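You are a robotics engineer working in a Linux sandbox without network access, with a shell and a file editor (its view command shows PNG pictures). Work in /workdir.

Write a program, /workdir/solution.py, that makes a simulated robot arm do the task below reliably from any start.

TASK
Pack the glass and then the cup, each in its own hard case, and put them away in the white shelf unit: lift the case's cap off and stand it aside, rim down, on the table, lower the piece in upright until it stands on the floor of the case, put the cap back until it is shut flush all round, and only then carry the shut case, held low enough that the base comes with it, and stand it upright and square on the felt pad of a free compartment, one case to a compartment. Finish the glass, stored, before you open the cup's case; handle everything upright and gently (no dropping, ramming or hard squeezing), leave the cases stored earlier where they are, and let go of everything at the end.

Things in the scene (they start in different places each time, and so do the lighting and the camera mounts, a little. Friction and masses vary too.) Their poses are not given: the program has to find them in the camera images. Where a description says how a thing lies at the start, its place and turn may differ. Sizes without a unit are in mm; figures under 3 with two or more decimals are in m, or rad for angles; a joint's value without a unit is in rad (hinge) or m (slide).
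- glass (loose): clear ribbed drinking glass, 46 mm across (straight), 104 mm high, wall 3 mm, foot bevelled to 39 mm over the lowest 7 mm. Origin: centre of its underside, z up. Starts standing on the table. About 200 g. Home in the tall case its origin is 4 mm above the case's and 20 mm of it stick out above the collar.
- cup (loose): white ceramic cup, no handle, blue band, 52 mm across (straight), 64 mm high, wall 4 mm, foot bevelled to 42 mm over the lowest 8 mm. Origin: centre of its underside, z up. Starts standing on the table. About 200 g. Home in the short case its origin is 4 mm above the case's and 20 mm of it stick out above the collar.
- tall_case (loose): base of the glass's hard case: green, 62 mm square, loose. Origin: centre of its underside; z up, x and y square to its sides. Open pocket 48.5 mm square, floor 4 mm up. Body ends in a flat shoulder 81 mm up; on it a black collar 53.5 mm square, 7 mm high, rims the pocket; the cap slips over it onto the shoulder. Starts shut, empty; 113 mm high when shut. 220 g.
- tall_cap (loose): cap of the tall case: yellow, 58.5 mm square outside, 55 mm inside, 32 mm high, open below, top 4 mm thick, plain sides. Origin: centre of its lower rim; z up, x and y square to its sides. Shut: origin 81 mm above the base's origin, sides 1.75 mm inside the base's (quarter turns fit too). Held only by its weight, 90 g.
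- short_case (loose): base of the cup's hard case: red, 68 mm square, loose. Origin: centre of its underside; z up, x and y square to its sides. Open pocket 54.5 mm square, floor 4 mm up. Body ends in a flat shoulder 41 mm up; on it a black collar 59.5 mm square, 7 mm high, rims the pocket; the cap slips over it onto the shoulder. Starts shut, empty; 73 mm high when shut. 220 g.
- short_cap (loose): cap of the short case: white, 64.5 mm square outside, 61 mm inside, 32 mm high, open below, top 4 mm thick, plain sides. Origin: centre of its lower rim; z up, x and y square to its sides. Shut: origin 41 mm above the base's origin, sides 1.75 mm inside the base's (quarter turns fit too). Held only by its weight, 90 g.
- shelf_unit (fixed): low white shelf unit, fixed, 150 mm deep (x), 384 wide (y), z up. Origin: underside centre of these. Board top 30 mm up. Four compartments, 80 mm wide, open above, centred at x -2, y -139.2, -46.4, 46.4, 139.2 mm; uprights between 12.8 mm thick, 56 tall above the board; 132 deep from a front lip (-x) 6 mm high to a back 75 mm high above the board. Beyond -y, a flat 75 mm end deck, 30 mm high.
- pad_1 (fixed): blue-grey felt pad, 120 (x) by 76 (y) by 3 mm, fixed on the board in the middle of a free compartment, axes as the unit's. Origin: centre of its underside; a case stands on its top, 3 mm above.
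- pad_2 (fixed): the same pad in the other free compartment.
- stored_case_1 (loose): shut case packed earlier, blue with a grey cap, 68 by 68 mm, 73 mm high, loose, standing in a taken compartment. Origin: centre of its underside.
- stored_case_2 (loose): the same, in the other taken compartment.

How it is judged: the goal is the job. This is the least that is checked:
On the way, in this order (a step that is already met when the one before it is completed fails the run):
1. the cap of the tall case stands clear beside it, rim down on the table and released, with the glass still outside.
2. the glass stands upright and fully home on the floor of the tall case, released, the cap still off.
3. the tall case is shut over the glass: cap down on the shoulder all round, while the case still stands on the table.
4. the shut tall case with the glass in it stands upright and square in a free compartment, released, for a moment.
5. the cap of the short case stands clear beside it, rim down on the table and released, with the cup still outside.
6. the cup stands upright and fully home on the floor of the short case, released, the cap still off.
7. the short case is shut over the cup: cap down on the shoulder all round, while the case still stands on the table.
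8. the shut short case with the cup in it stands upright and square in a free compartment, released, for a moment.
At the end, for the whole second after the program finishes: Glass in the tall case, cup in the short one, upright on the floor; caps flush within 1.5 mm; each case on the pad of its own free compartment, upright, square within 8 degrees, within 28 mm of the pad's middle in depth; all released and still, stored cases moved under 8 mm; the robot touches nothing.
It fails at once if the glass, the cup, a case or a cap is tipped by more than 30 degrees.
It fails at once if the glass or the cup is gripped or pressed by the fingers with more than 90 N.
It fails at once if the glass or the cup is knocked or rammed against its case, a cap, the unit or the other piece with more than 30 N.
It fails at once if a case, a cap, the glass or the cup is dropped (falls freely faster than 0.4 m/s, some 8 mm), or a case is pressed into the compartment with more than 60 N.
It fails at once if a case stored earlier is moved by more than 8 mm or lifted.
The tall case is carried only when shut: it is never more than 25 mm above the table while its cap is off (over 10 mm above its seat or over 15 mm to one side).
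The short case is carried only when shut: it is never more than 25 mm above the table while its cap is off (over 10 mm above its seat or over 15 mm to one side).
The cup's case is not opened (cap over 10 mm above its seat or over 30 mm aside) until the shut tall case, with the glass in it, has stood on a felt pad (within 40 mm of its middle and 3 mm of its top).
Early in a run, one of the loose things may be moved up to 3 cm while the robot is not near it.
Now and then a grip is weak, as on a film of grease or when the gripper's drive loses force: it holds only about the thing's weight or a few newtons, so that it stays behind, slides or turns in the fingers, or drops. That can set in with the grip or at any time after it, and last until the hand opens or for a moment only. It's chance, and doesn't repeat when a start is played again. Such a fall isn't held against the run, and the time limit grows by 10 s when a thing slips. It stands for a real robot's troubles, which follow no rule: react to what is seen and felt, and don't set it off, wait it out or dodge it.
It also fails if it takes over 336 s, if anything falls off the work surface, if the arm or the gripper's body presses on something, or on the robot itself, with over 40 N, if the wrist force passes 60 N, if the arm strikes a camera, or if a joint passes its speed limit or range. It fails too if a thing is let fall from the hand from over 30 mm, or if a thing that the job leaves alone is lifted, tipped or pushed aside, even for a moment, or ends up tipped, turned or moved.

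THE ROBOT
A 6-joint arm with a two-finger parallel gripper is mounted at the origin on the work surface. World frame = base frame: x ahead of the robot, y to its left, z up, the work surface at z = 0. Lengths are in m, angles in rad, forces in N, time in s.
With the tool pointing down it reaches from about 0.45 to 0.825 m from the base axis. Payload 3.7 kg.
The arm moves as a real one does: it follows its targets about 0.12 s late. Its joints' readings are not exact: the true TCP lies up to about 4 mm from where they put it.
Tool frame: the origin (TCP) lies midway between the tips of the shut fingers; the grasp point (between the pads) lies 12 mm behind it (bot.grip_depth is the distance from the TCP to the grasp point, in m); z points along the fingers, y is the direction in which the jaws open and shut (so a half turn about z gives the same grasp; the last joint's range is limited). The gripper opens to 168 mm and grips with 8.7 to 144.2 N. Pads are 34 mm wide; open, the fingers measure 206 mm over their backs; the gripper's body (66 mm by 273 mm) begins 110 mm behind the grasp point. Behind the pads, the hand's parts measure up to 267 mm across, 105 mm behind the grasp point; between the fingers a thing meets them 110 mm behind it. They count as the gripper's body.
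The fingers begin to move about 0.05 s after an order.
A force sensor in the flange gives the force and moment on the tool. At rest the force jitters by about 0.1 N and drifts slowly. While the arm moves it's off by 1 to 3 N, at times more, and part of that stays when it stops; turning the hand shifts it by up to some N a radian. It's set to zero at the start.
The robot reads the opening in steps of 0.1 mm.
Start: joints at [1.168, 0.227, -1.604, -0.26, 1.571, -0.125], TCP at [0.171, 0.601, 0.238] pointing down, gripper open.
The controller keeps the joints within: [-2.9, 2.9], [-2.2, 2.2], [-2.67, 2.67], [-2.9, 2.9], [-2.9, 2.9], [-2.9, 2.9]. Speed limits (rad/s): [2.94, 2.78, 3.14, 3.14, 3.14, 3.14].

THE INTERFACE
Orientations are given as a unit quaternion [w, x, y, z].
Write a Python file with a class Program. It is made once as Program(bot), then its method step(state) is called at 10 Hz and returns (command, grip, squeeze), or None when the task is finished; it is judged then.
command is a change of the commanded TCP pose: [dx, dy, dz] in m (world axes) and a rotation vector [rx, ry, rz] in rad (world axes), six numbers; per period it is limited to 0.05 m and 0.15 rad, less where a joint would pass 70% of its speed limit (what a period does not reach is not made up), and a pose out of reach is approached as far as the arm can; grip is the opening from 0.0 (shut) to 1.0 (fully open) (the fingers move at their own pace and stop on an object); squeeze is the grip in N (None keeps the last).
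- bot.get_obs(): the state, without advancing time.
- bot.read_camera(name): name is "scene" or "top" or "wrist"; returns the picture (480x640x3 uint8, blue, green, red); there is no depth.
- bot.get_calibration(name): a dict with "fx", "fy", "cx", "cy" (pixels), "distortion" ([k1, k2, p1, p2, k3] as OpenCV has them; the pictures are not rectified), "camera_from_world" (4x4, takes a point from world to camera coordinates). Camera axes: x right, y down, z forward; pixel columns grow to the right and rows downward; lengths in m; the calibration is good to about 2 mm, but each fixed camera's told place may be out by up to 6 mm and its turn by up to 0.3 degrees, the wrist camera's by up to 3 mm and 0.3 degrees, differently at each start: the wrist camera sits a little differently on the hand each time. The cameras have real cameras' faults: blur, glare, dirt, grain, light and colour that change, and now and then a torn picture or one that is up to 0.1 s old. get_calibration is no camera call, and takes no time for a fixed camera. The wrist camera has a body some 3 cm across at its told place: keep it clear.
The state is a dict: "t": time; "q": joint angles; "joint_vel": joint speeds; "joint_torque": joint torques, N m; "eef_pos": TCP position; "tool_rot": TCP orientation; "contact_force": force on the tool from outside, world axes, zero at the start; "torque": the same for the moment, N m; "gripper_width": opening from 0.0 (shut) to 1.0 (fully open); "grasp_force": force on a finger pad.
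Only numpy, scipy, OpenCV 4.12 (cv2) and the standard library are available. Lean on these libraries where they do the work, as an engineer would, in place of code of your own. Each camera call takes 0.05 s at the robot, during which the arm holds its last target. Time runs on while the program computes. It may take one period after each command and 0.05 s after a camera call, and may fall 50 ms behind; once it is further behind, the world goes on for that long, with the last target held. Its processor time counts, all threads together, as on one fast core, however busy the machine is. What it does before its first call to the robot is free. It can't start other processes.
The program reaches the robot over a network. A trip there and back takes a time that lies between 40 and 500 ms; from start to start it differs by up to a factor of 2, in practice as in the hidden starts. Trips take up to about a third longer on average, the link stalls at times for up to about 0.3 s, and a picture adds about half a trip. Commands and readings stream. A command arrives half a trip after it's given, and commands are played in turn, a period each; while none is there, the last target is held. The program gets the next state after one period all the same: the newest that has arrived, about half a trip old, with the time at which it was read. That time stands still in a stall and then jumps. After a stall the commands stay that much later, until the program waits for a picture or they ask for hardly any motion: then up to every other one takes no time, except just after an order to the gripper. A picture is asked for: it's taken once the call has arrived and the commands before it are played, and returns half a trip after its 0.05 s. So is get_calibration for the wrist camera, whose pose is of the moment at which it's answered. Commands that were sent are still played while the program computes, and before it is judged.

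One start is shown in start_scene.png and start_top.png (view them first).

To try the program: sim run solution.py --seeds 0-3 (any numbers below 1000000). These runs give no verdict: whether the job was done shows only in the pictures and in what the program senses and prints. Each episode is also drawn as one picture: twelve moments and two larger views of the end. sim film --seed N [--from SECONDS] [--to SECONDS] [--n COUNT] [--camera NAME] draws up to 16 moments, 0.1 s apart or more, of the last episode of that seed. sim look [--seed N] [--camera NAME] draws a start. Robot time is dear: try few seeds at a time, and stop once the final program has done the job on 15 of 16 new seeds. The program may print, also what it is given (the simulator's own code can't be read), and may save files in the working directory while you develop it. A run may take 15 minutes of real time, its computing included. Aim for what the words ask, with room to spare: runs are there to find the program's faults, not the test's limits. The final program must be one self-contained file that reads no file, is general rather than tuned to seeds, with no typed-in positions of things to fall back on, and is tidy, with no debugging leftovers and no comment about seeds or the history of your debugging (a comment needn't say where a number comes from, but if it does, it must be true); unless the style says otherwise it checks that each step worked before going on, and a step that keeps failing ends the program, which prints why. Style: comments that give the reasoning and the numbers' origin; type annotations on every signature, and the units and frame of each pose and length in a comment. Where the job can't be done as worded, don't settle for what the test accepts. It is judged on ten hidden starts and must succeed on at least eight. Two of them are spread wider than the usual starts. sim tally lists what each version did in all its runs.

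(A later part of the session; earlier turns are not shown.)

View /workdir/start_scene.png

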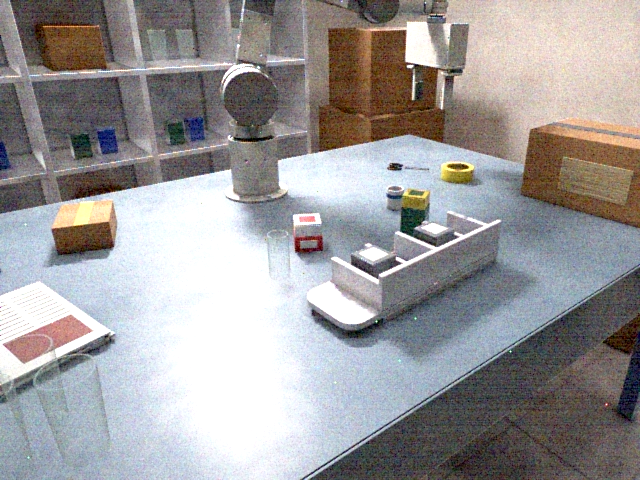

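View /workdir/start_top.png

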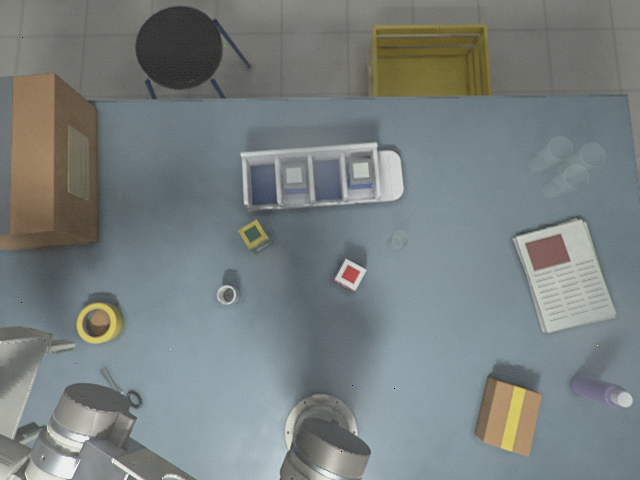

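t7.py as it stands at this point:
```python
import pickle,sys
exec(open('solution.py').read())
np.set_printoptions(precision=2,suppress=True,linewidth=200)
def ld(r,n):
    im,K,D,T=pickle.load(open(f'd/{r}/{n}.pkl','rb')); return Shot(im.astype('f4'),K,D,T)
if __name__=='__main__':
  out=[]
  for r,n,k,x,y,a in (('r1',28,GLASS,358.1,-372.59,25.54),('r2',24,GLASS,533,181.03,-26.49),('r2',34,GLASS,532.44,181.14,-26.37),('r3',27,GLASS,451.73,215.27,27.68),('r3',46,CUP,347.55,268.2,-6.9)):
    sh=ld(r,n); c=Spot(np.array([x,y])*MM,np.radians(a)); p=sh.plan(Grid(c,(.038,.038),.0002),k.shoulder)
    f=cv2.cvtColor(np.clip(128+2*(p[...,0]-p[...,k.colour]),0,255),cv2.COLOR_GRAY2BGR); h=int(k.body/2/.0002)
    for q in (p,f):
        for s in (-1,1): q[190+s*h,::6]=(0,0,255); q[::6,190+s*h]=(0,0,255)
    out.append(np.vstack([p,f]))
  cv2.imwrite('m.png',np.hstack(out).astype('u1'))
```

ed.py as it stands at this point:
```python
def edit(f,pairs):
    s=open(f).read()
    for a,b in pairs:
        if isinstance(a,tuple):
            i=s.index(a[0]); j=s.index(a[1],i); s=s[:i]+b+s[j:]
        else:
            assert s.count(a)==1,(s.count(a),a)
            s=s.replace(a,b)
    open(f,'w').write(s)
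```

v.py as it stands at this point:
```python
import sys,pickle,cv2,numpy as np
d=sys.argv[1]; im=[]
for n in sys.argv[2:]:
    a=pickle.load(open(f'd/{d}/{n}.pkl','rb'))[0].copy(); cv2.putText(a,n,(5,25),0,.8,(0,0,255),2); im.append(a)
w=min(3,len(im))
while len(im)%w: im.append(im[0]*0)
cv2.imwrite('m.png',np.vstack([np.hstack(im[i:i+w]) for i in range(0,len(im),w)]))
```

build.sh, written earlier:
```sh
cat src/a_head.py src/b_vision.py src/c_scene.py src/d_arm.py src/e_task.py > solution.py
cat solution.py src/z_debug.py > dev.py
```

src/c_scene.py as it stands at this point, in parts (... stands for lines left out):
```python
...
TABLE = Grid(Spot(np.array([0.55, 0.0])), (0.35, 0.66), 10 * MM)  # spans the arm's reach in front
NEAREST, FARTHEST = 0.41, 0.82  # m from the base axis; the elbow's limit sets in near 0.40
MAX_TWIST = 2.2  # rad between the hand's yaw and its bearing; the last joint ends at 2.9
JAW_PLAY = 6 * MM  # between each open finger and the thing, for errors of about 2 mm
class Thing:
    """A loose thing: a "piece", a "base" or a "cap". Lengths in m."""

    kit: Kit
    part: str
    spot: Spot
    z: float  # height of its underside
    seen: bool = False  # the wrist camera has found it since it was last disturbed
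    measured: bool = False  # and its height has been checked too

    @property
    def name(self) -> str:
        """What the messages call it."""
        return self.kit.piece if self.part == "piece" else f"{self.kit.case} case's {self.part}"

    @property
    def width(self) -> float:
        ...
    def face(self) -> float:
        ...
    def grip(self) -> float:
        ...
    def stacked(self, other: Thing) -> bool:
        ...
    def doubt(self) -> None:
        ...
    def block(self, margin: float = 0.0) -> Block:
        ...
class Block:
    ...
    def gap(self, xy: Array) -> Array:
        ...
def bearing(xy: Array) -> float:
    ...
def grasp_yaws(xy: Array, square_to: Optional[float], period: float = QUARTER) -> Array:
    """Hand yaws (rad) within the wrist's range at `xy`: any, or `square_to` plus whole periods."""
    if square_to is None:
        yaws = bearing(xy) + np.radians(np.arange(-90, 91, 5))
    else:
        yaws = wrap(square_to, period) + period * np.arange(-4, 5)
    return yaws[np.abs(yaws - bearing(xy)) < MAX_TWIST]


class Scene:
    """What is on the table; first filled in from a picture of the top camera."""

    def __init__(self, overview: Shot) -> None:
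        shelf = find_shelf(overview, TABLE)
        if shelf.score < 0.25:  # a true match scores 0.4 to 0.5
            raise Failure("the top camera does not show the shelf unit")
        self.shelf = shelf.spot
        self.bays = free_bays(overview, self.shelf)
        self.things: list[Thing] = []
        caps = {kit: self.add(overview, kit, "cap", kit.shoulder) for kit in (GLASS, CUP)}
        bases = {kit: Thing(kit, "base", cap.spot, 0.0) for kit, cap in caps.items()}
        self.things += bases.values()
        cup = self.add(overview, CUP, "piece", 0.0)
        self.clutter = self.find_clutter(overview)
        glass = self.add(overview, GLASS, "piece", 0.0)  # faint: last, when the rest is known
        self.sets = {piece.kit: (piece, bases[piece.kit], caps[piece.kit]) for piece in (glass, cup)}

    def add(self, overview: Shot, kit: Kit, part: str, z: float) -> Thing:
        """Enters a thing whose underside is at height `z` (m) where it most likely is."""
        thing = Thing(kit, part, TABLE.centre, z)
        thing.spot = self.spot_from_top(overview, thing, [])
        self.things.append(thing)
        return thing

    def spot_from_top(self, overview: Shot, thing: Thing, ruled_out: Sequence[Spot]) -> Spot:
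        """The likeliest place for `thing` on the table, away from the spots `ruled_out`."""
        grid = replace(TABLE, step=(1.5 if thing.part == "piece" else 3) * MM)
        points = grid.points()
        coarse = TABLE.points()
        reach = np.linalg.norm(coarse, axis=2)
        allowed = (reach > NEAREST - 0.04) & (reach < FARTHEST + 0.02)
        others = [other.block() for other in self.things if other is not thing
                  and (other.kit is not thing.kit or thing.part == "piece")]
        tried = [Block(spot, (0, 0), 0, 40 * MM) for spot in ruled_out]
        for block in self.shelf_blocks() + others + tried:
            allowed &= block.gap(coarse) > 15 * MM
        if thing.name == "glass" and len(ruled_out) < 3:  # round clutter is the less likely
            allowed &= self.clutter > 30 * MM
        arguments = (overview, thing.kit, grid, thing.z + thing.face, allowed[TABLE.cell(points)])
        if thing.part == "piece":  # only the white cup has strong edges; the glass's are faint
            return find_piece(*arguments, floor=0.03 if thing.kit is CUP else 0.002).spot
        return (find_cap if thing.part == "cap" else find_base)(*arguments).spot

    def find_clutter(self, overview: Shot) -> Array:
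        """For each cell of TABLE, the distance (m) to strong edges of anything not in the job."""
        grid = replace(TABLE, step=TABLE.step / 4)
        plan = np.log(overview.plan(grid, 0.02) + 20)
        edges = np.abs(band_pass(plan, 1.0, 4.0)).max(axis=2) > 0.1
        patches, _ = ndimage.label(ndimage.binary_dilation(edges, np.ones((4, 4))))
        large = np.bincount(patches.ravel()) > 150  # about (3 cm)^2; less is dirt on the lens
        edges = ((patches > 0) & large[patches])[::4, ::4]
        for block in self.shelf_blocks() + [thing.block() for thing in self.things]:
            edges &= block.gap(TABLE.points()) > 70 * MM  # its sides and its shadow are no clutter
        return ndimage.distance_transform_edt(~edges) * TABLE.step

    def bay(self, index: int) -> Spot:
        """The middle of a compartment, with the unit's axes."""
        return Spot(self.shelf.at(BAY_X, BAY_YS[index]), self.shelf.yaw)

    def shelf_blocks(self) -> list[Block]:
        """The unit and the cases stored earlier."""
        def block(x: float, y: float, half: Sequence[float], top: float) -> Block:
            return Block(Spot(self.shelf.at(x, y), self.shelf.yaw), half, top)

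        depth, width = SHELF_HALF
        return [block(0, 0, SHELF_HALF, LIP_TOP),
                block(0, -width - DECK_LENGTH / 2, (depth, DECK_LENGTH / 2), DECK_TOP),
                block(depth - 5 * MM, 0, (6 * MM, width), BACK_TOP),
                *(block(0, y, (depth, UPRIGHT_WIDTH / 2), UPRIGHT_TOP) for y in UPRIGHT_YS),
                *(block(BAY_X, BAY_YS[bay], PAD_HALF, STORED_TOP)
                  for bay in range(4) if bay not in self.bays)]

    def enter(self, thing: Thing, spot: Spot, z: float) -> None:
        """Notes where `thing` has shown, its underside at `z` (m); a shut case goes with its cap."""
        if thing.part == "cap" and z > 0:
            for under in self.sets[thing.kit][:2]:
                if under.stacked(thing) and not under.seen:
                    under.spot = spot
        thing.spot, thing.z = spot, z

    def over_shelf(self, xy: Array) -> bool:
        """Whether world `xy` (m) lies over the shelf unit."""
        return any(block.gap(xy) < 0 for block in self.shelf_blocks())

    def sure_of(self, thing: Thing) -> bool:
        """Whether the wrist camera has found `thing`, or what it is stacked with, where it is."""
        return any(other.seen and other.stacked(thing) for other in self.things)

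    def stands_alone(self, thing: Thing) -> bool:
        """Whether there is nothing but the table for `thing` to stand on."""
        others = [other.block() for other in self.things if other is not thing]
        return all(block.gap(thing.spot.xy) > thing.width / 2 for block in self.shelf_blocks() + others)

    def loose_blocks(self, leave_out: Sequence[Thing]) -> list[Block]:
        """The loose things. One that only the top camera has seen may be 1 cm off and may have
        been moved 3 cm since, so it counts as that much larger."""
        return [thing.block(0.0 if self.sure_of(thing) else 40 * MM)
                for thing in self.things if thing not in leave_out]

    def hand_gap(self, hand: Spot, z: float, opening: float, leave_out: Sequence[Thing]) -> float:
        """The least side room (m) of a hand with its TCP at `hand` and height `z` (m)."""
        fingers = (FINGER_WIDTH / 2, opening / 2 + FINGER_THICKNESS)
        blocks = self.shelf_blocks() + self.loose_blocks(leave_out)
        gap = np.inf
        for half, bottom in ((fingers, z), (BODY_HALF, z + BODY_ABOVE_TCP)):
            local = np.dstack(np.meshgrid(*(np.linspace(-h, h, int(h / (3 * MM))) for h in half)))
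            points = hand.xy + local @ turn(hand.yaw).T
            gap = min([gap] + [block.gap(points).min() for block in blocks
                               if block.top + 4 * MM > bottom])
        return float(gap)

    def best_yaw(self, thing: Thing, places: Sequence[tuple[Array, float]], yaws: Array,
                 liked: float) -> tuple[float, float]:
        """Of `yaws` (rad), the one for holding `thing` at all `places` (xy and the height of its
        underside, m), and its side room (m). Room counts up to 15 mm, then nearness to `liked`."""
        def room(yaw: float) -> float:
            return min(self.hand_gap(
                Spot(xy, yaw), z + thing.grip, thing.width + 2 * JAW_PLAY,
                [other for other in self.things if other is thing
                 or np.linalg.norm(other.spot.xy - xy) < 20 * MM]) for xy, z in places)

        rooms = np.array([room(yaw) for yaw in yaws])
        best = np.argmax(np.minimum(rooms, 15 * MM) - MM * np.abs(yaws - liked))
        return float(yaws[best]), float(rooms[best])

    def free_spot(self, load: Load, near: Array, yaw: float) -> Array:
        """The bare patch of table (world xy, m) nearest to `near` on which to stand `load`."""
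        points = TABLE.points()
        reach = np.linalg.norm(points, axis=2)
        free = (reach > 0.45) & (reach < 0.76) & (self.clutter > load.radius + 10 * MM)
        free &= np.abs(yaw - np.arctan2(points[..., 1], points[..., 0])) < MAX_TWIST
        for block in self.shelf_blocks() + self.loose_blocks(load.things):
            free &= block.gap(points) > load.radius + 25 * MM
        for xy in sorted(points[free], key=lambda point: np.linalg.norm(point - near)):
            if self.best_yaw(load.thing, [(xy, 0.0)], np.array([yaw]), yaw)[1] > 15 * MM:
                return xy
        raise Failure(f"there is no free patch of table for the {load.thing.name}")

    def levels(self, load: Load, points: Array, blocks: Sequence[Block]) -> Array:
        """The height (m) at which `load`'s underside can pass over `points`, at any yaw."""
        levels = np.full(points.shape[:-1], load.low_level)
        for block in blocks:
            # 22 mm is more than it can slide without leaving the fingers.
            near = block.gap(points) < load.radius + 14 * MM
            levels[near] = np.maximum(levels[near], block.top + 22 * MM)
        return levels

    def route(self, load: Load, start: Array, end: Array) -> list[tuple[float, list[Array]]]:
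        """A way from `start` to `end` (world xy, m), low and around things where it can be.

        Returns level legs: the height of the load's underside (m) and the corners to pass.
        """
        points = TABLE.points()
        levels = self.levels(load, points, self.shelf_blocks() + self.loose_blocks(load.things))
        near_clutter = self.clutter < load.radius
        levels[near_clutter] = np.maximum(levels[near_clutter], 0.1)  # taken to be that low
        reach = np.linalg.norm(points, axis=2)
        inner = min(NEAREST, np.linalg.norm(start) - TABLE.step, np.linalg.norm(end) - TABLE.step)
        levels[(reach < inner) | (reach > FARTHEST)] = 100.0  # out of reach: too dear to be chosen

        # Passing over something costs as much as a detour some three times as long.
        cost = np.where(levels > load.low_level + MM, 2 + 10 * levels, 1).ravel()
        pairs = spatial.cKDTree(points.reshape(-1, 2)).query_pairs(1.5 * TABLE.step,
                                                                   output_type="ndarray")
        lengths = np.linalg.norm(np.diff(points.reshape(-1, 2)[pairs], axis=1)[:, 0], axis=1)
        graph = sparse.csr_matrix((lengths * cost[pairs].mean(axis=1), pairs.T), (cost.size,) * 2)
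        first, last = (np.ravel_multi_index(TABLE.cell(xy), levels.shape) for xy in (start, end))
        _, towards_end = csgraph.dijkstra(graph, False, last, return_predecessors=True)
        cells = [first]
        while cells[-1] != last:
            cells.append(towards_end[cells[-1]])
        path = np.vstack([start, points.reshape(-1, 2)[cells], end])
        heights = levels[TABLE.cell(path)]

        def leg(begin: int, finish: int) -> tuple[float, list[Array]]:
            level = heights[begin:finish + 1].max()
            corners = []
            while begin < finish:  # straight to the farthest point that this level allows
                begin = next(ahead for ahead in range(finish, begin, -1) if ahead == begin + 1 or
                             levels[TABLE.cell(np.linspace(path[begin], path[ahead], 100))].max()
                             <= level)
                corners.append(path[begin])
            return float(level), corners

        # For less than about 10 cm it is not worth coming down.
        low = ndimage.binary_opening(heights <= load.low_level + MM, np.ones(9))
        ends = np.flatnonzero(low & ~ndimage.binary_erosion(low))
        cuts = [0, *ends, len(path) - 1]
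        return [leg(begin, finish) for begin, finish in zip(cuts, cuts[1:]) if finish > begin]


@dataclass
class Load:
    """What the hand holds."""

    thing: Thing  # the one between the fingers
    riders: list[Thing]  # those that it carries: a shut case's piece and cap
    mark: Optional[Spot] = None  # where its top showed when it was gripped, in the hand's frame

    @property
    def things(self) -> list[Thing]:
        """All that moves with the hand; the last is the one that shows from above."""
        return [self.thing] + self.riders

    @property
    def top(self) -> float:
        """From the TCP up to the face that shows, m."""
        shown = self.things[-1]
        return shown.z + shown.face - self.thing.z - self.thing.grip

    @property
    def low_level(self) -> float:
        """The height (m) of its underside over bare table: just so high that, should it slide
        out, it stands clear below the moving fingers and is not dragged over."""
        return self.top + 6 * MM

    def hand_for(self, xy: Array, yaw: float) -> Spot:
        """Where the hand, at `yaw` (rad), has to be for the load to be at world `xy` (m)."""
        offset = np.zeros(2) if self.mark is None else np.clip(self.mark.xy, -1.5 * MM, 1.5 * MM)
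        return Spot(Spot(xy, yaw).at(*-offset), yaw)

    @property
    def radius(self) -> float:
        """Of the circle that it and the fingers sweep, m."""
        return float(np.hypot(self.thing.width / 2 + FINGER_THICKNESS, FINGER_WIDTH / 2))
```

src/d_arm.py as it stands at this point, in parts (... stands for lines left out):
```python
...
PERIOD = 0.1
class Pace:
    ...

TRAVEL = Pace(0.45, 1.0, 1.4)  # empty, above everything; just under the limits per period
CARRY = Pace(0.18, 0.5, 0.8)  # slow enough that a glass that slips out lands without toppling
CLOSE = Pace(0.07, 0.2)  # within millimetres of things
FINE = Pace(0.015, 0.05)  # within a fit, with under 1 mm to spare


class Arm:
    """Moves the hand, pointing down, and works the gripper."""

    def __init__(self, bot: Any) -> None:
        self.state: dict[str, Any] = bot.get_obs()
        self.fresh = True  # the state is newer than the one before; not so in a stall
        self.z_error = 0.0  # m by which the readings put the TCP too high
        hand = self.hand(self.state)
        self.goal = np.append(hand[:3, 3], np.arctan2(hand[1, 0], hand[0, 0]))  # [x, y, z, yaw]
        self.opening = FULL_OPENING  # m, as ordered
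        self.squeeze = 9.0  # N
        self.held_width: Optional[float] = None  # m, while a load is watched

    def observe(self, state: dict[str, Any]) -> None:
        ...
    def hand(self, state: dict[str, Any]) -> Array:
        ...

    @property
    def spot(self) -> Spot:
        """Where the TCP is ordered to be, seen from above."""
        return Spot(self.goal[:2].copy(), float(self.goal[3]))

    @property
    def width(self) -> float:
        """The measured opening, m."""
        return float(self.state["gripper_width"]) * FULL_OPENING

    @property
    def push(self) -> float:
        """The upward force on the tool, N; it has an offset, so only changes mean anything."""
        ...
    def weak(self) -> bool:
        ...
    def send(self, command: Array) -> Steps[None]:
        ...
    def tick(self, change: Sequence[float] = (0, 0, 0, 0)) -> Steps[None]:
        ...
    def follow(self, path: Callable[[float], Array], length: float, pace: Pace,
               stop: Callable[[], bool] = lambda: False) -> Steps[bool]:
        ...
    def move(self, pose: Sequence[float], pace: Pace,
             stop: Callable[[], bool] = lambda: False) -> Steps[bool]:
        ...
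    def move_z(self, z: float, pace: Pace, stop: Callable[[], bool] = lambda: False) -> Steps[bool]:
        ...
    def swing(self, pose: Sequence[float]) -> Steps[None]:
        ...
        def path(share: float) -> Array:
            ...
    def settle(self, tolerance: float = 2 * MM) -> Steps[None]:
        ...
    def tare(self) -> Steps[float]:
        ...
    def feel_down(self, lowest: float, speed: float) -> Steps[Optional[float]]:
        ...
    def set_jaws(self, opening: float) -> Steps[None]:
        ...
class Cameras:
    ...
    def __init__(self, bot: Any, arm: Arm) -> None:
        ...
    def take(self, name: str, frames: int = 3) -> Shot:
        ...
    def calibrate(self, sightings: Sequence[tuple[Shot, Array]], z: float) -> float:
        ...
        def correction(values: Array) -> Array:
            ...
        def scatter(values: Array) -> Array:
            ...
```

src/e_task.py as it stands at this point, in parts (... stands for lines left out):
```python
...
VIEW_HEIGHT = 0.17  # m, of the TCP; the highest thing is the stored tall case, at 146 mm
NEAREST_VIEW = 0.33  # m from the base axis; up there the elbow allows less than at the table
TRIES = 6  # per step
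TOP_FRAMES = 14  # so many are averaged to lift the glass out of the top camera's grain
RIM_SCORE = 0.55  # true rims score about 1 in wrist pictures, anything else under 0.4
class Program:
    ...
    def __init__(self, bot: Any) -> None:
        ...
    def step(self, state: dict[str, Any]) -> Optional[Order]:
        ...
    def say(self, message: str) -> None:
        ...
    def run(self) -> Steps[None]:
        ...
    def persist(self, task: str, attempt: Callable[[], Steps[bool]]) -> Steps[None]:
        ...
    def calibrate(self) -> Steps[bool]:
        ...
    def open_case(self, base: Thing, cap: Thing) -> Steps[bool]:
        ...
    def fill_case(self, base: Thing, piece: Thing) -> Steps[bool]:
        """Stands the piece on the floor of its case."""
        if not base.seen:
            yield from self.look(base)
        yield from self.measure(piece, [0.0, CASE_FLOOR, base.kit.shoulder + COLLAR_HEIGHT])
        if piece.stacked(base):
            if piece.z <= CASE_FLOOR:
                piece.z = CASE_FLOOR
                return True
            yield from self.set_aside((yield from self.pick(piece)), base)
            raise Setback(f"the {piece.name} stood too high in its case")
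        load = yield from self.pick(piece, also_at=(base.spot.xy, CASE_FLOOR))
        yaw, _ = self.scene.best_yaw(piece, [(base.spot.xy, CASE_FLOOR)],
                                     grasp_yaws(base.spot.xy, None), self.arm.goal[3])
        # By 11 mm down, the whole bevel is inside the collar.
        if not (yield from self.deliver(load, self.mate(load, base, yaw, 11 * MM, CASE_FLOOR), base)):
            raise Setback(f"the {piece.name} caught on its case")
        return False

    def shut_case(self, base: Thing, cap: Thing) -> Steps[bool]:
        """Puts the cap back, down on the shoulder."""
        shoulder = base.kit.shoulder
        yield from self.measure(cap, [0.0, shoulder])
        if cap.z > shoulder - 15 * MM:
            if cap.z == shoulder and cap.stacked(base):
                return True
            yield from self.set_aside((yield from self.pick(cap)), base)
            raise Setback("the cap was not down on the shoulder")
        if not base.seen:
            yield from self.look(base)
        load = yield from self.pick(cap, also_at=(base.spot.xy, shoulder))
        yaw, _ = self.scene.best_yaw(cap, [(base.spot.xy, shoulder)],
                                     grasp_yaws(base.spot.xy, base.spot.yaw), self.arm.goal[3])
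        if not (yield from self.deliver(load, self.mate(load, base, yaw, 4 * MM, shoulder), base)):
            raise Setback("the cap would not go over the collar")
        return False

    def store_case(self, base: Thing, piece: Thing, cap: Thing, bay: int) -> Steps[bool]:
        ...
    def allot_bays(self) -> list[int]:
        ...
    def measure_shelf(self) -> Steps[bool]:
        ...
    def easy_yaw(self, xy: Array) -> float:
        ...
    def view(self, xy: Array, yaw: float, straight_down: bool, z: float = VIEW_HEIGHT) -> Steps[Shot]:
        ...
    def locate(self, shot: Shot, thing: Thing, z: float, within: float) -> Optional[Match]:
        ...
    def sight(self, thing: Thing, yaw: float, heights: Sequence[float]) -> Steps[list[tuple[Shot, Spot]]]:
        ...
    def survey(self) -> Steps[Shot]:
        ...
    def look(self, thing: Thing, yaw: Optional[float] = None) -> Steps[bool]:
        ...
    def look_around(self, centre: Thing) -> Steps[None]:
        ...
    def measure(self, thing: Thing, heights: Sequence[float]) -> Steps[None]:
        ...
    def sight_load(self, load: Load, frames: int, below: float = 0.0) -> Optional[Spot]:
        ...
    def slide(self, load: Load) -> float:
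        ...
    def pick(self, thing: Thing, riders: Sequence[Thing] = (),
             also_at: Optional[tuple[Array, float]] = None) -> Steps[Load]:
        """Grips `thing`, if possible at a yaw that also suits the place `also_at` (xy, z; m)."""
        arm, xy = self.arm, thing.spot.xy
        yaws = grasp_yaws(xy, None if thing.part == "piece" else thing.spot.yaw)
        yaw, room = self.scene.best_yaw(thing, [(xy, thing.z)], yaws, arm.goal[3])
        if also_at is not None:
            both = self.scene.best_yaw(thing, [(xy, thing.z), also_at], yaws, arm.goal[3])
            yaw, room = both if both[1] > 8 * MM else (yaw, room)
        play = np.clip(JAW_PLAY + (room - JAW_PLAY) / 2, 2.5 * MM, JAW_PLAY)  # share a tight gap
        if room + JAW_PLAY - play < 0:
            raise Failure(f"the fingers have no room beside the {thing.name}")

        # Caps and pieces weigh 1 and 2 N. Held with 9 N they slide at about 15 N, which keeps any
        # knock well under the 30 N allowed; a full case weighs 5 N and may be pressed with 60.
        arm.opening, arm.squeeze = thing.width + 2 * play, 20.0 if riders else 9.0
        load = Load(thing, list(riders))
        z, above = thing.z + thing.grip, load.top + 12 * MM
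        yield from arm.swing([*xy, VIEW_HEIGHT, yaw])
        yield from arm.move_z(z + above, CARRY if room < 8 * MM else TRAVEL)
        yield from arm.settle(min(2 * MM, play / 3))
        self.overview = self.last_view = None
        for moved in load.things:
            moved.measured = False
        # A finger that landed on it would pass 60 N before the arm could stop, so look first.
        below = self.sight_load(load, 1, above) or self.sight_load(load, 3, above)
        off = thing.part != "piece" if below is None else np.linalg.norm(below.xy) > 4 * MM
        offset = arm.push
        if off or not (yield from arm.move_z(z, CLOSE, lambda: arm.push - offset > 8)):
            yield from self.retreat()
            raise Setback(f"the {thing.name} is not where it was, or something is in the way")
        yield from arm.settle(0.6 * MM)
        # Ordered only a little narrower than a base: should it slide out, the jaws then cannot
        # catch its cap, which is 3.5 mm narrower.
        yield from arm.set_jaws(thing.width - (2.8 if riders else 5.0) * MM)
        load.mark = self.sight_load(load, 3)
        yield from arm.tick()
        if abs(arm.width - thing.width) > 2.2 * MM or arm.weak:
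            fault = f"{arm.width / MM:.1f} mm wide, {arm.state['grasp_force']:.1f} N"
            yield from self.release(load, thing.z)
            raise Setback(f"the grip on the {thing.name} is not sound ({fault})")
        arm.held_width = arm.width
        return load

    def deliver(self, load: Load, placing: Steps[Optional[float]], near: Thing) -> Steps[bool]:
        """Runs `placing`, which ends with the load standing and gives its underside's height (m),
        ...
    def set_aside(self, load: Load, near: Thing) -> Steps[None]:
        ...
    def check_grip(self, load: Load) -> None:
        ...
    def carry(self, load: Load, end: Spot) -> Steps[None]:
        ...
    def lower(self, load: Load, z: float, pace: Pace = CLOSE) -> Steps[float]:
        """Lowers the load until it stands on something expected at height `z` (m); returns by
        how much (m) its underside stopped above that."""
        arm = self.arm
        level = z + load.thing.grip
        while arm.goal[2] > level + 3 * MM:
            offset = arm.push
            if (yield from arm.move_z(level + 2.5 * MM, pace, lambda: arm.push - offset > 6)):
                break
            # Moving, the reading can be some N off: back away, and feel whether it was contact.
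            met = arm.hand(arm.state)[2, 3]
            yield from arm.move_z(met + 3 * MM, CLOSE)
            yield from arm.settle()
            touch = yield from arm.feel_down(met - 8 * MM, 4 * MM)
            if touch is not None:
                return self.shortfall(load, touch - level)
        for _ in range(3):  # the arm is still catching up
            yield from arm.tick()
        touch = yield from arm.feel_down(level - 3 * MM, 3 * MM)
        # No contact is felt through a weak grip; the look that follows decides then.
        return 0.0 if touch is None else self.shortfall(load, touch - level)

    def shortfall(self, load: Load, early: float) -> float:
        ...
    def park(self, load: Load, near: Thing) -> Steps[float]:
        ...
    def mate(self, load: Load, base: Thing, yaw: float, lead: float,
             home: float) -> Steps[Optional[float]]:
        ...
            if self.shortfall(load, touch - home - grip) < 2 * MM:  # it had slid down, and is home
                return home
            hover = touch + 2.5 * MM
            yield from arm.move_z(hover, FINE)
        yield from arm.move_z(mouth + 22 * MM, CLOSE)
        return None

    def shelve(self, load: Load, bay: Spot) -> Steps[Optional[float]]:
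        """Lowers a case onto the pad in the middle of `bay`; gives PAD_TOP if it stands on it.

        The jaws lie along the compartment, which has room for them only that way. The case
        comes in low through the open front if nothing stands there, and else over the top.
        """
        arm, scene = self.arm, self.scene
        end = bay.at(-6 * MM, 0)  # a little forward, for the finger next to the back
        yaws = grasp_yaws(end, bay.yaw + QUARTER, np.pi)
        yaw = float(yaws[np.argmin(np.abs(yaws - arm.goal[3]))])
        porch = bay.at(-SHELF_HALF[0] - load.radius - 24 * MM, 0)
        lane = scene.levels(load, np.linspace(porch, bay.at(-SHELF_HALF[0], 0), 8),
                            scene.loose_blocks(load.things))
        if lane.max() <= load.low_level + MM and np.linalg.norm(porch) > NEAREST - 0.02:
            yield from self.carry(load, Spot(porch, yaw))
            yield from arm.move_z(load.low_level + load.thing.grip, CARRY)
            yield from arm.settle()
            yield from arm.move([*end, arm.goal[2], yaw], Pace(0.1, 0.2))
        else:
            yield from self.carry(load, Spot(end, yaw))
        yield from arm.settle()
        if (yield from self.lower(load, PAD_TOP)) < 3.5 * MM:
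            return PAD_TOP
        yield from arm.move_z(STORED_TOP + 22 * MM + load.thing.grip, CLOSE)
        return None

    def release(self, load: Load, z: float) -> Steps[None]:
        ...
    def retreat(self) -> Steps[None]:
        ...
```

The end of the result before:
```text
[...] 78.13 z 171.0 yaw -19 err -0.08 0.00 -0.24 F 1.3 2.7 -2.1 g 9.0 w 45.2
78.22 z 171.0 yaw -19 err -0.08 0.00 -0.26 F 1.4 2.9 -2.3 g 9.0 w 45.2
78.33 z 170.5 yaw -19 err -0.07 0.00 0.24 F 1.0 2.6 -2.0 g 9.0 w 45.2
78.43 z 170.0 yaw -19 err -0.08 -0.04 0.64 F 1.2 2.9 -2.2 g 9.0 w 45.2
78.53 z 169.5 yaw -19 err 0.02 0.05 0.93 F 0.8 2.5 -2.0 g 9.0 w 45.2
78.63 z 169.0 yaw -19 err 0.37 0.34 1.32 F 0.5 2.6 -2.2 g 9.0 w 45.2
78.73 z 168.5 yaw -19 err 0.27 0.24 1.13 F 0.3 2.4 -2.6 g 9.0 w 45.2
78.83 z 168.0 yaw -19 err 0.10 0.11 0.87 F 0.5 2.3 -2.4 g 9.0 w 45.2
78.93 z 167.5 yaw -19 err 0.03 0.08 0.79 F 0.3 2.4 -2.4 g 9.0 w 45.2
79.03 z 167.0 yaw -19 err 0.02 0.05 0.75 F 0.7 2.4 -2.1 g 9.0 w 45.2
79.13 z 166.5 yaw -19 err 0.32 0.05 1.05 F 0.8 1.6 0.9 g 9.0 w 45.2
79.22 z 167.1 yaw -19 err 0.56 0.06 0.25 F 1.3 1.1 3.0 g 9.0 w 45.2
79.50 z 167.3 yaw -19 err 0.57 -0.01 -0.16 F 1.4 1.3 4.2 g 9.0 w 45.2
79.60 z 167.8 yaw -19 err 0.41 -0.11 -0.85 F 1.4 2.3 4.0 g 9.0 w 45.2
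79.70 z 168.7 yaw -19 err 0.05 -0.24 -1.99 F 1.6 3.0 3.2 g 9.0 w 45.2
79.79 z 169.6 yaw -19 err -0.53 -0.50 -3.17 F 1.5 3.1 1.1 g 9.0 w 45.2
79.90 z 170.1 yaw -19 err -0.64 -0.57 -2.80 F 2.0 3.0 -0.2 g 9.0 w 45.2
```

```bash
cd /workdir; cat > t11.py <<'E'
from t7 import *
import re
def hand(r,n):
    t=open(f'd/{r}/log.txt').read(); m=re.search(rf'find_piece #{n} \w+ \((.*?)\).*\n.*sight_load \w+ \((.*?)\)',t); a=np.array(m[1].split(','),float); b=np.array(m[2].split(','),float)
    yaw=np.radians(a[2]); h=Spot(Spot(a[:2]*MM,yaw).at(*-b[:2]*MM),yaw); mz=float(re.search(r'calibrate .*\[\s*\S+\s+\S+\s+(\S+)\s*\]',t)[1])*MM
    return h,mz
out=[]
for r,n in [a.split(':') for a in sys.argv[1:]]:
    sh=ld(r,n); h,mz=hand(r,n); z=sh.pose[2,3]+mz-.088+.007
    p=sh.plan(Grid(h,(.04,.035),.0002),z); p=np.clip((p-p.mean())*2+128,0,255).astype('u1')
    for a in np.arange(0,6.28,.08): p[int(175+115*np.sin(a)),int(200+115*np.cos(a))]=(0,0,255)
    cv2.putText(p,f'{r}:{n}',(5,25),0,.8,(0,0,255),2); out.append(p)
while len(out)%4: out.append(out[0]*0)
cv2.imwrite('m.png',np.vstack([np.hstack(out[i:i+4]) for i in range(0,len(out),4)]))
E
python3 t11.py r10:21 r10:22 r10:23 r10:24 r10:25 r10:33 r10:64 r10:65 r10:66 r10:67 r2:27 r2:28 r3:22 r3:23 r3:24 r3:26; grep -v -e best_yaw -e find_cap d/r10/log.txt | awk '$1>239' | grep -e feel -e measure -e shoulder -e sight_load
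```

View /workdir/m.png

```text
 239.4 sight_load tall case's cap (0.49,0.02,0.12) w 58.6 f 9.0
 244.9 feel_down None above lowest
 246.8 feel_down 3.09 above lowest
 251.8 measure tall case's cap (410.07,436.78,-27.11) z 81.0
 251.8 measure tall case's cap (410.07,436.78,-27.11) z 81.0
 254.2 sight_load tall case's base (0.31,-0.14,0.18) w 74.0 f 0.0
 256.6 sight_load tall case's base (0.61,0.63,0.17) w 62.0 f 20.0
 257.9 sight_load tall case's base (0.70,0.62,0.16) w 62.0 f 20.0
 260.9 sight_load tall case's base (0.60,0.65,0.04) w 62.0 f 20.0
 266.3 feel_down 3.04 above lowest
 271.7 measure tall case's cap (668.66,167.81,-94.53) z 114.0
 278.3 measure short case's cap (530.18,-266.61,-39.29) z 41.0
 280.8 sight_load short case's cap (0.69,-0.38,-0.12) w 76.5 f 0.0
 282.8 sight_load short case's cap (0.43,0.11,-0.07) w 64.4 f 9.0
 284.4 sight_load short case's cap (0.47,0.12,-0.05) w 64.4 f 9.0
 289.6 feel_down 2.91 above lowest
 293.1 fit_shoulder #93 cup (529.84,-266.28,-39.08) 0.78
 295.2 measure short case's cap (610.35,-349.96,-129.13) z 0.0
 297.7 measure cup (389.98,-286.11,0.00) z 0.0
 300.4 sight_load cup (0.81,-0.57,0.00) w 64.1 f 0.0
 302.4 sight_load cup (0.52,0.30,0.00) w 52.3 f 9.0
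 303.4 sight_load cup (0.51,0.30,0.00) w 52.3 f 9.0
 309.7 feel_down None above lowest
 312.8 feel_down 2.81 above lowest
 316.0 fit_shoulder #99 cup (529.72,-266.20,-39.18) 0.78
 318.1 measure cup (530.27,-265.89,-116.68) z 4.0
 318.1 measure short case's cap (610.35,-349.96,-129.13) z 0.0
 320.8 sight_load short case's cap (0.94,-0.44,-0.24) w 76.5 f 0.0
 322.8 sight_load short case's cap (0.89,0.07,-0.18) w 64.4 f 9.0
 323.8 sight_load short case's cap (0.95,0.08,-0.18) w 64.4 f 9.0
 329.3 feel_down None above lowest
 330.9 feel_down 3.54 above lowest
```

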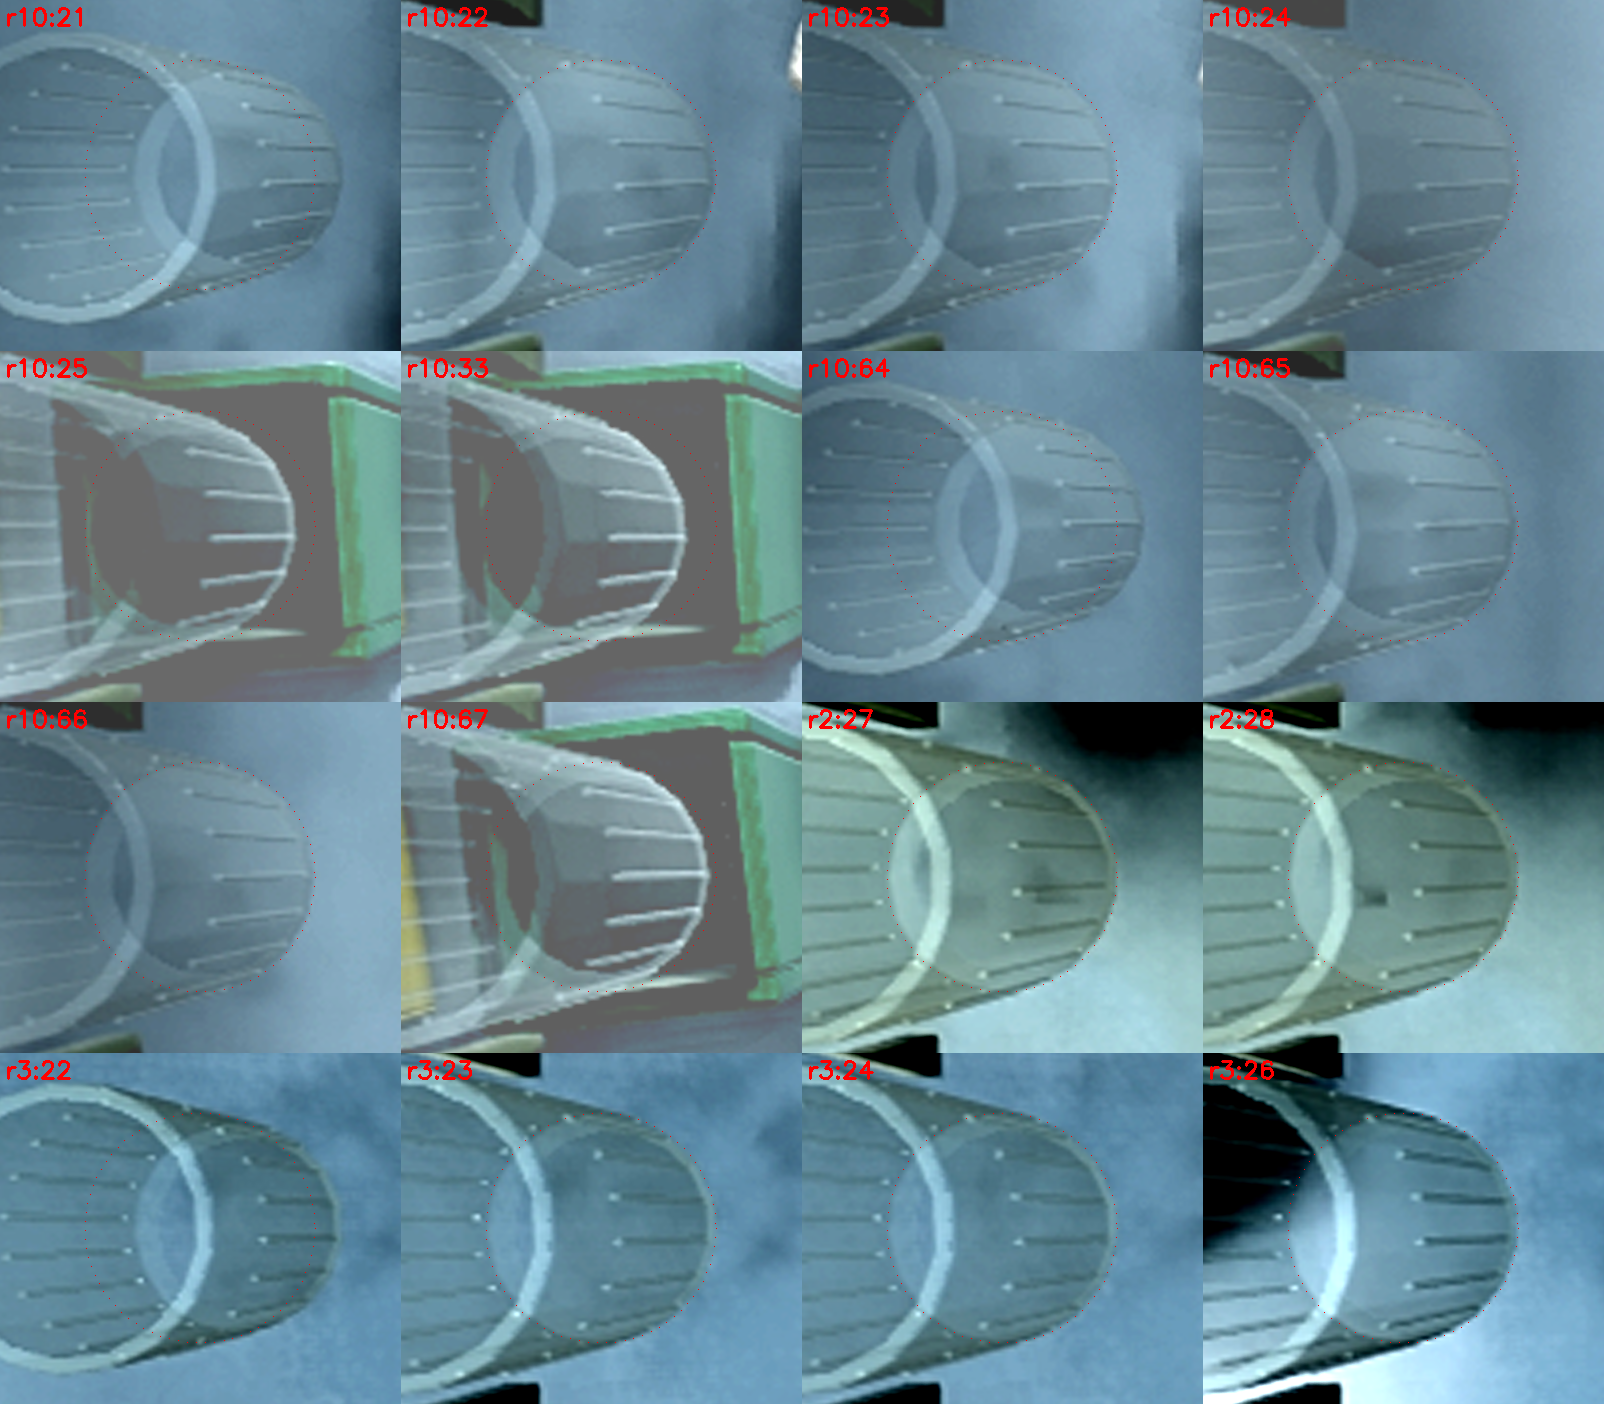

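```bash
cd /workdir; python3 - <<'E'
from ed import edit
edit('src/c_scene.py',[
("    mark: Optional[Spot] = None  # where its top showed when it was gripped, in the hand's frame\n",
 "    mark: Optional[Spot] = None  # where its top showed when it was gripped, in the hand's frame\n    ahead: float = 0.0  # m by which its axis is off the TCP along tool x; the jaws centre it in y\n"),
(("    def hand_for(","    @property\n    def radius"),""),
("    measured: bool = False  # and its height has been checked too\n","    measured: bool = False  # and its height has been checked too\n    misfits: int = 0  # how often it has had to be set aside because it would not go home\n"),
])
edit('src/d_arm.py',[
("self.squeeze = 9.0  # N","self.squeeze = LIGHT_GRIP  # N"),
("\n\nclass Arm:",'''
# N. Held lightly, a thing slides at about 15 N, which keeps any knock well under the 30 N allowed.
# The firm grip is for a full case (5 N), and keeps a piece from swinging when its foot is touched.
LIGHT_GRIP, FIRM_GRIP = 9.0, 22.0


class Arm:'''),
('''    @property
    def width(self)''','''    @property
    def actual(self) -> Spot:
        """Where the TCP is read to be, seen from above."""
        return Spot(self.hand(self.state)[:2, 3], float(self.goal[3]))

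    @property
    def width(self)'''),
])
edit('src/e_task.py',[
(("        # Caps and pieces weigh","        load = Load("),'''        arm.opening, arm.squeeze = thing.width + 2 * play, LIGHT_GRIP if thing.part == "cap" else FIRM_GRIP
'''),
("        arm.held_width = arm.width\n        return load",'''        arm.held_width = arm.width
        load.ahead = float(arm.actual.local(xy)[0])
        if thing.part == "cap" and load.mark is not None:  # a second opinion, about as good
            load.ahead = (load.ahead + float(load.mark.xy[0])) / 2
        return load'''),
('''        # By 11 mm down, the whole bevel is inside the collar.
        if not (yield from self.deliver(load, self.mate(load, base, yaw, 11 * MM, CASE_FLOOR), base)):
''','''        if not (yield from self.deliver(load, self.mate(load, base, yaw, CASE_FLOOR), base)):
'''),
("self.mate(load, base, yaw, 4 * MM, shoulder), base)","self.mate(load, base, yaw, shoulder), base)"),
(("    def mate(","    def shelve("),'''    def mate(self, load: Load, base: Thing, yaw: float, home: float) -> Steps[Optional[float]]:
        """Lowers a piece into `base`'s collar or a cap over it, the hand at `yaw` (rad), until its
        underside is at height `home` (m); gives that height if it gets there.

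        The fit leaves 0.75 mm a side for a cap and 1.25 for a piece. A cap that is further off
        lands on the collar, and a piece catches where its bevel ends, 7 or 8 mm lower. Then the
        places around are tried; after a fresh grip, starting with another one.
        """
        arm, thing = self.arm, load.thing
        step, catch = (1.2 * MM, 7.5 * MM) if thing.part == "piece" else (0.9 * MM, 0.0)
        aim = Spot(Spot(base.spot.xy, yaw).at(-load.ahead, 0), yaw)
        yield from self.carry(load, aim)
        base.doubt()
        mouth = base.kit.shoulder + COLLAR_HEIGHT + thing.grip  # the TCP's height there
        hover = mouth + 2.5 * MM
        for x, y in np.roll([(0, 0), (1, 0), (-1, 0), (0, 1), (0, -1)], -thing.misfits, axis=0):
            yield from arm.move([*aim.at(step * x, step * y), hover, yaw], CLOSE)
            yield from arm.settle(0.3 * MM)
            touch = None
            if hover > mouth - catch + 3 * MM:
                touch = yield from arm.feel_down(mouth - catch + 2 * MM, 6 * MM)
            if touch is None:
                touch = yield from arm.feel_down(mouth - catch - 2.5 * MM, 2.5 * MM)
            if touch is None:
                if (yield from self.lower(load, home, Pace(0.05, 0.1))) < 2.5 * MM:
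                    return home
                break
            if self.shortfall(load, touch - home - thing.grip) < 2 * MM:  # it had slid, and is home
                return home
            hover = touch + 2.5 * MM
            yield from arm.move_z(hover, FINE)
        thing.misfits += 1
        yield from arm.move_z(mouth + 22 * MM, CLOSE)
        return None

'''),
('''        level = z + load.thing.grip
        while''','''        if load.thing.part == "piece":
            arm.squeeze = LIGHT_GRIP
        level = z + load.thing.grip
        while'''),
])
E
sh build.sh; cat > inj.py <<'E'

_pick = _P.pick
def pick(self, thing, *a, **k):
    load = yield from _pick(self, thing, *a, **k)
    if thing.part == 'piece' or thing.z == 0: load.ahead += ERR[thing.part]
    return load
_P.pick = pick
def _stop(self, *a): raise Failure('test over')
_P.store_case = _stop
E
(cat dev.py; echo "ERR={'piece':1.6e-3,'cap':1.1e-3}"; cat inj.py) > devA.py; (cat dev.py; echo "ERR={'piece':-2.0e-3,'cap':-1.2e-3}"; cat inj.py) > devB.py;  (cat dev.py; echo "ERR={'piece':0,'cap':0}"; cat inj.py) > devC.py
for v in A B C; do sim run dev$v.py --seeds 12 > out_$v.txt & sleep 3; done; wait; cat out_[ABC].txt; for r in 12 13 14; do echo r$r; awk '$1>60' d/r$r/log.txt | grep -e feel -e measure -e shoulder -e sight_load -e '##'; done
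```

```text
seed 12: ran (146.47 s, 3.69 s of it while the program computed)
  peaks (forces smoothed over 0.04 s; joint_speed as a share of its limit): {'wrist_N': 6.79, 'joint_speed': 0.55}
  printed:
    dir d/r12
      48.2 s  setback in 'open the tall case': the grip on the tall case's cap is not sound (58.6 mm wide, 5.7 N)
      61.9 s  setback in 'open the tall case': the tall case's cap slipped: it has moved in the fingers
      71.2 s  setback in 'open the tall case': the grip on the tall case's cap is not sound (58.6 mm wide, 2.4 N)
     144.6 s  stopping: test over
seed 12 drawn, picture: /workdir/pics/film_38_12.png
1 run
seed 12: ran (152.47 s, 3.31 s of it while the program computed)
  peaks (forces smoothed over 0.04 s; joint_speed as a share of its limit): {'wrist_N': 18.64, 'joint_speed': 0.55}
  printed:
    dir d/r13
      52.4 s  setback in 'open the tall case': the tall case's cap slipped: it has moved in the fingers
     103.0 s  setback in 'put the glass in': the glass caught on its case
     150.6 s  stopping: test over
seed 12 drawn, picture: /workdir/pics/film_39_12.png
1 run
seed 12: ran (107.77 s, 2.86 s of it while the program computed)
  peaks (forces smoothed over 0.04 s; joint_speed as a share of its limit): {'wrist_N': 12.66, 'joint_speed': 0.55}
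  printed:
    dir d/r14
     105.9 s  stopping: test over
seed 12 drawn, picture: /workdir/pics/film_40_12.png
1 run
r12
  60.1 feel_down None above lowest
  61.9 ## setback in 'open the tall case': the tall case's cap slipped: it has moved in the fingers
  65.1 measure tall case's cap (422.47,431.06,-23.04) z 81.0
  66.8 sight_load tall case's cap (0.16,-0.23,0.31) w 70.5 f 0.0
  68.7 sight_load tall case's cap (0.23,-0.04,0.08) w 58.6 f 2.6
  71.2 ## setback in 'open the tall case': the grip on the tall case's cap is not sound (58.6 mm wide, 2.4 N)
  74.6 measure tall case's cap (422.50,431.18,-22.91) z 81.0
  77.0 sight_load tall case's cap (0.15,-0.24,0.22) w 70.5 f 0.0
  78.9 sight_load tall case's cap (0.29,-0.04,-0.04) w 58.6 f 9.0
  80.5 sight_load tall case's cap (0.25,-0.04,-0.07) w 58.6 f 9.0
  86.0 feel_down 3.06 above lowest
  89.5 fit_shoulder #32 glass (421.83,431.22,-23.17) 0.91
  91.6 measure tall case's cap (530.01,410.34,-22.93) z 0.0
  91.6 ## done: open the tall case
  93.7 measure glass (565.51,255.20,0.00) z 0.0
  96.1 sight_load glass (0.58,-0.45,0.00) w 58.0 f 0.0
  98.0 sight_load glass (0.64,-0.45,0.00) w 44.9 f 22.0
  99.0 sight_load glass (0.72,-0.44,0.00) w 44.9 f 22.0
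 103.2 sight_load glass (0.74,-0.43,0.00) w 44.9 f 22.0
 108.2 feel_down None above lowest
 109.3 feel_down 2.82 above lowest
 109.3 sight_load glass (0.72,-0.15,0.00) w 44.9 f 22.0
 113.4 feel_down None above lowest
 117.2 feel_down 3.16 above lowest
 120.3 fit_shoulder #40 glass (421.76,431.25,-22.87) 0.88
 122.5 measure glass (421.85,431.54,-19.37) z 4.0
 122.5 ## done: put the glass in
 122.5 measure tall case's cap (530.01,410.34,-22.93) z 0.0
 125.3 sight_load tall case's cap (0.75,-0.69,-0.01) w 70.5 f 0.0
 127.2 sight_load tall case's cap (0.55,-0.06,0.03) w 58.4 f 9.0
 128.2 sight_load tall case's cap (0.57,-0.05,0.04) w 58.4 f 9.0
 133.7 feel_down 2.85 above lowest
 133.7 sight_load tall case's cap (0.51,-0.04,0.02) w 58.4 f 9.0
 137.7 feel_down None above lowest
 139.6 feel_down 3.54 above lowest
 144.6 measure tall case's cap (421.98,431.61,-22.70) z 81.0
 144.6 ## done: shut the tall case
 144.6 ## stopping: test over
r13
  60.9 sight_load tall case's cap (0.33,-0.02,0.08) w 58.6 f 9.0
  66.2 feel_down 3.59 above lowest
  69.9 fit_shoulder #24 glass (421.30,431.17,-22.84) 0.94
  72.1 measure tall case's cap (380.51,330.41,-23.03) z 0.0
  72.1 ## done: open the tall case
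  74.2 measure glass (565.57,255.23,0.00) z 0.0
  76.7 sight_load glass (0.57,-0.47,0.00) w 58.0 f 0.0
  78.5 sight_load glass (0.63,-0.45,0.00) w 44.9 f 22.0
  79.5 sight_load glass (0.70,-0.47,0.00) w 44.9 f 22.0
  83.4 sight_load glass (0.73,-0.14,0.00) w 44.9 f 22.0
  88.4 feel_down None above lowest
  90.3 feel_down None above lowest
  94.6 feel_down 7.17 above lowest
  94.6 sight_load glass None w 44.7 f 9.0
 100.9 feel_down 8.21 above lowest
 100.9 sight_load glass (0.64,-0.72,0.00) w 44.7 f 9.1
 103.0 ## setback in 'put the glass in': the glass caught on its case
 104.7 fit_shoulder #33 glass (421.64,430.51,-22.76) 0.91
 106.8 measure glass (480.89,561.27,-19.34) z 0.0
 109.3 sight_load glass (0.81,-0.17,0.00) w 58.0 f 0.0
 111.1 sight_load glass (0.77,-0.30,0.00) w 44.7 f 22.0
 112.2 sight_load glass (0.83,-0.29,0.00) w 44.7 f 22.0
 117.4 feel_down None above lowest
 118.3 feel_down 3.2 above lowest
 118.3 sight_load glass (0.66,-0.28,0.00) w 44.7 f 22.0
 120.4 feel_down None above lowest
 122.2 feel_down None above lowest
 125.9 feel_down 3.47 above lowest
 129.0 fit_shoulder #39 glass (421.53,430.41,-22.65) 0.84
 131.0 measure glass (422.66,430.60,-19.40) z 4.0
 131.0 ## done: put the glass in
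 131.0 measure tall case's cap (380.51,330.41,-23.03) z 0.0
 134.2 sight_load tall case's cap (0.04,-0.11,-0.03) w 70.5 f 0.0
 136.2 sight_load tall case's cap (-0.05,-0.04,0.02) w 58.6 f 9.0
 137.2 sight_load tall case's cap (-0.07,-0.07,0.08) w 58.6 f 9.0
 143.4 feel_down None above lowest
 145.6 feel_down 2.88 above lowest
 150.6 measure tall case's cap (423.02,430.24,-22.67) z 81.0
 150.6 ## done: shut the tall case
 150.6 ## stopping: test over
r14
  60.8 measure glass (565.54,255.15,0.00) z 0.0
  63.6 sight_load glass (0.75,-0.22,0.00) w 58.0 f 0.0
  65.4 sight_load glass (0.56,-0.38,0.00) w 45.5 f 22.0
  66.4 sight_load glass (0.66,-0.38,0.00) w 45.5 f 22.0
  70.3 sight_load glass (0.78,-0.06,0.00) w 45.5 f 22.0
  75.6 feel_down None above lowest
  77.5 feel_down None above lowest
  81.1 feel_down 4.08 above lowest
  84.3 fit_shoulder #25 glass (421.54,431.04,-23.24) 0.91
  86.4 measure glass (422.03,431.52,-24.37) z 4.0
  86.4 ## done: put the glass in
  86.4 measure tall case's cap (320.31,470.53,-23.11) z 0.0
  89.2 sight_load tall case's cap (0.12,-0.47,-0.15) w 70.5 f 0.0
  91.2 sight_load tall case's cap (0.35,0.00,-0.05) w 58.6 f 9.0
  92.1 sight_load tall case's cap (0.35,-0.00,-0.06) w 58.6 f 9.0
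  98.4 feel_down None above lowest
 100.6 feel_down 3.05 above lowest
 105.9 measure tall case's cap (422.06,431.60,-23.35) z 81.0
 105.9 ## done: shut the tall case
 105.9 ## stopping: test over
```

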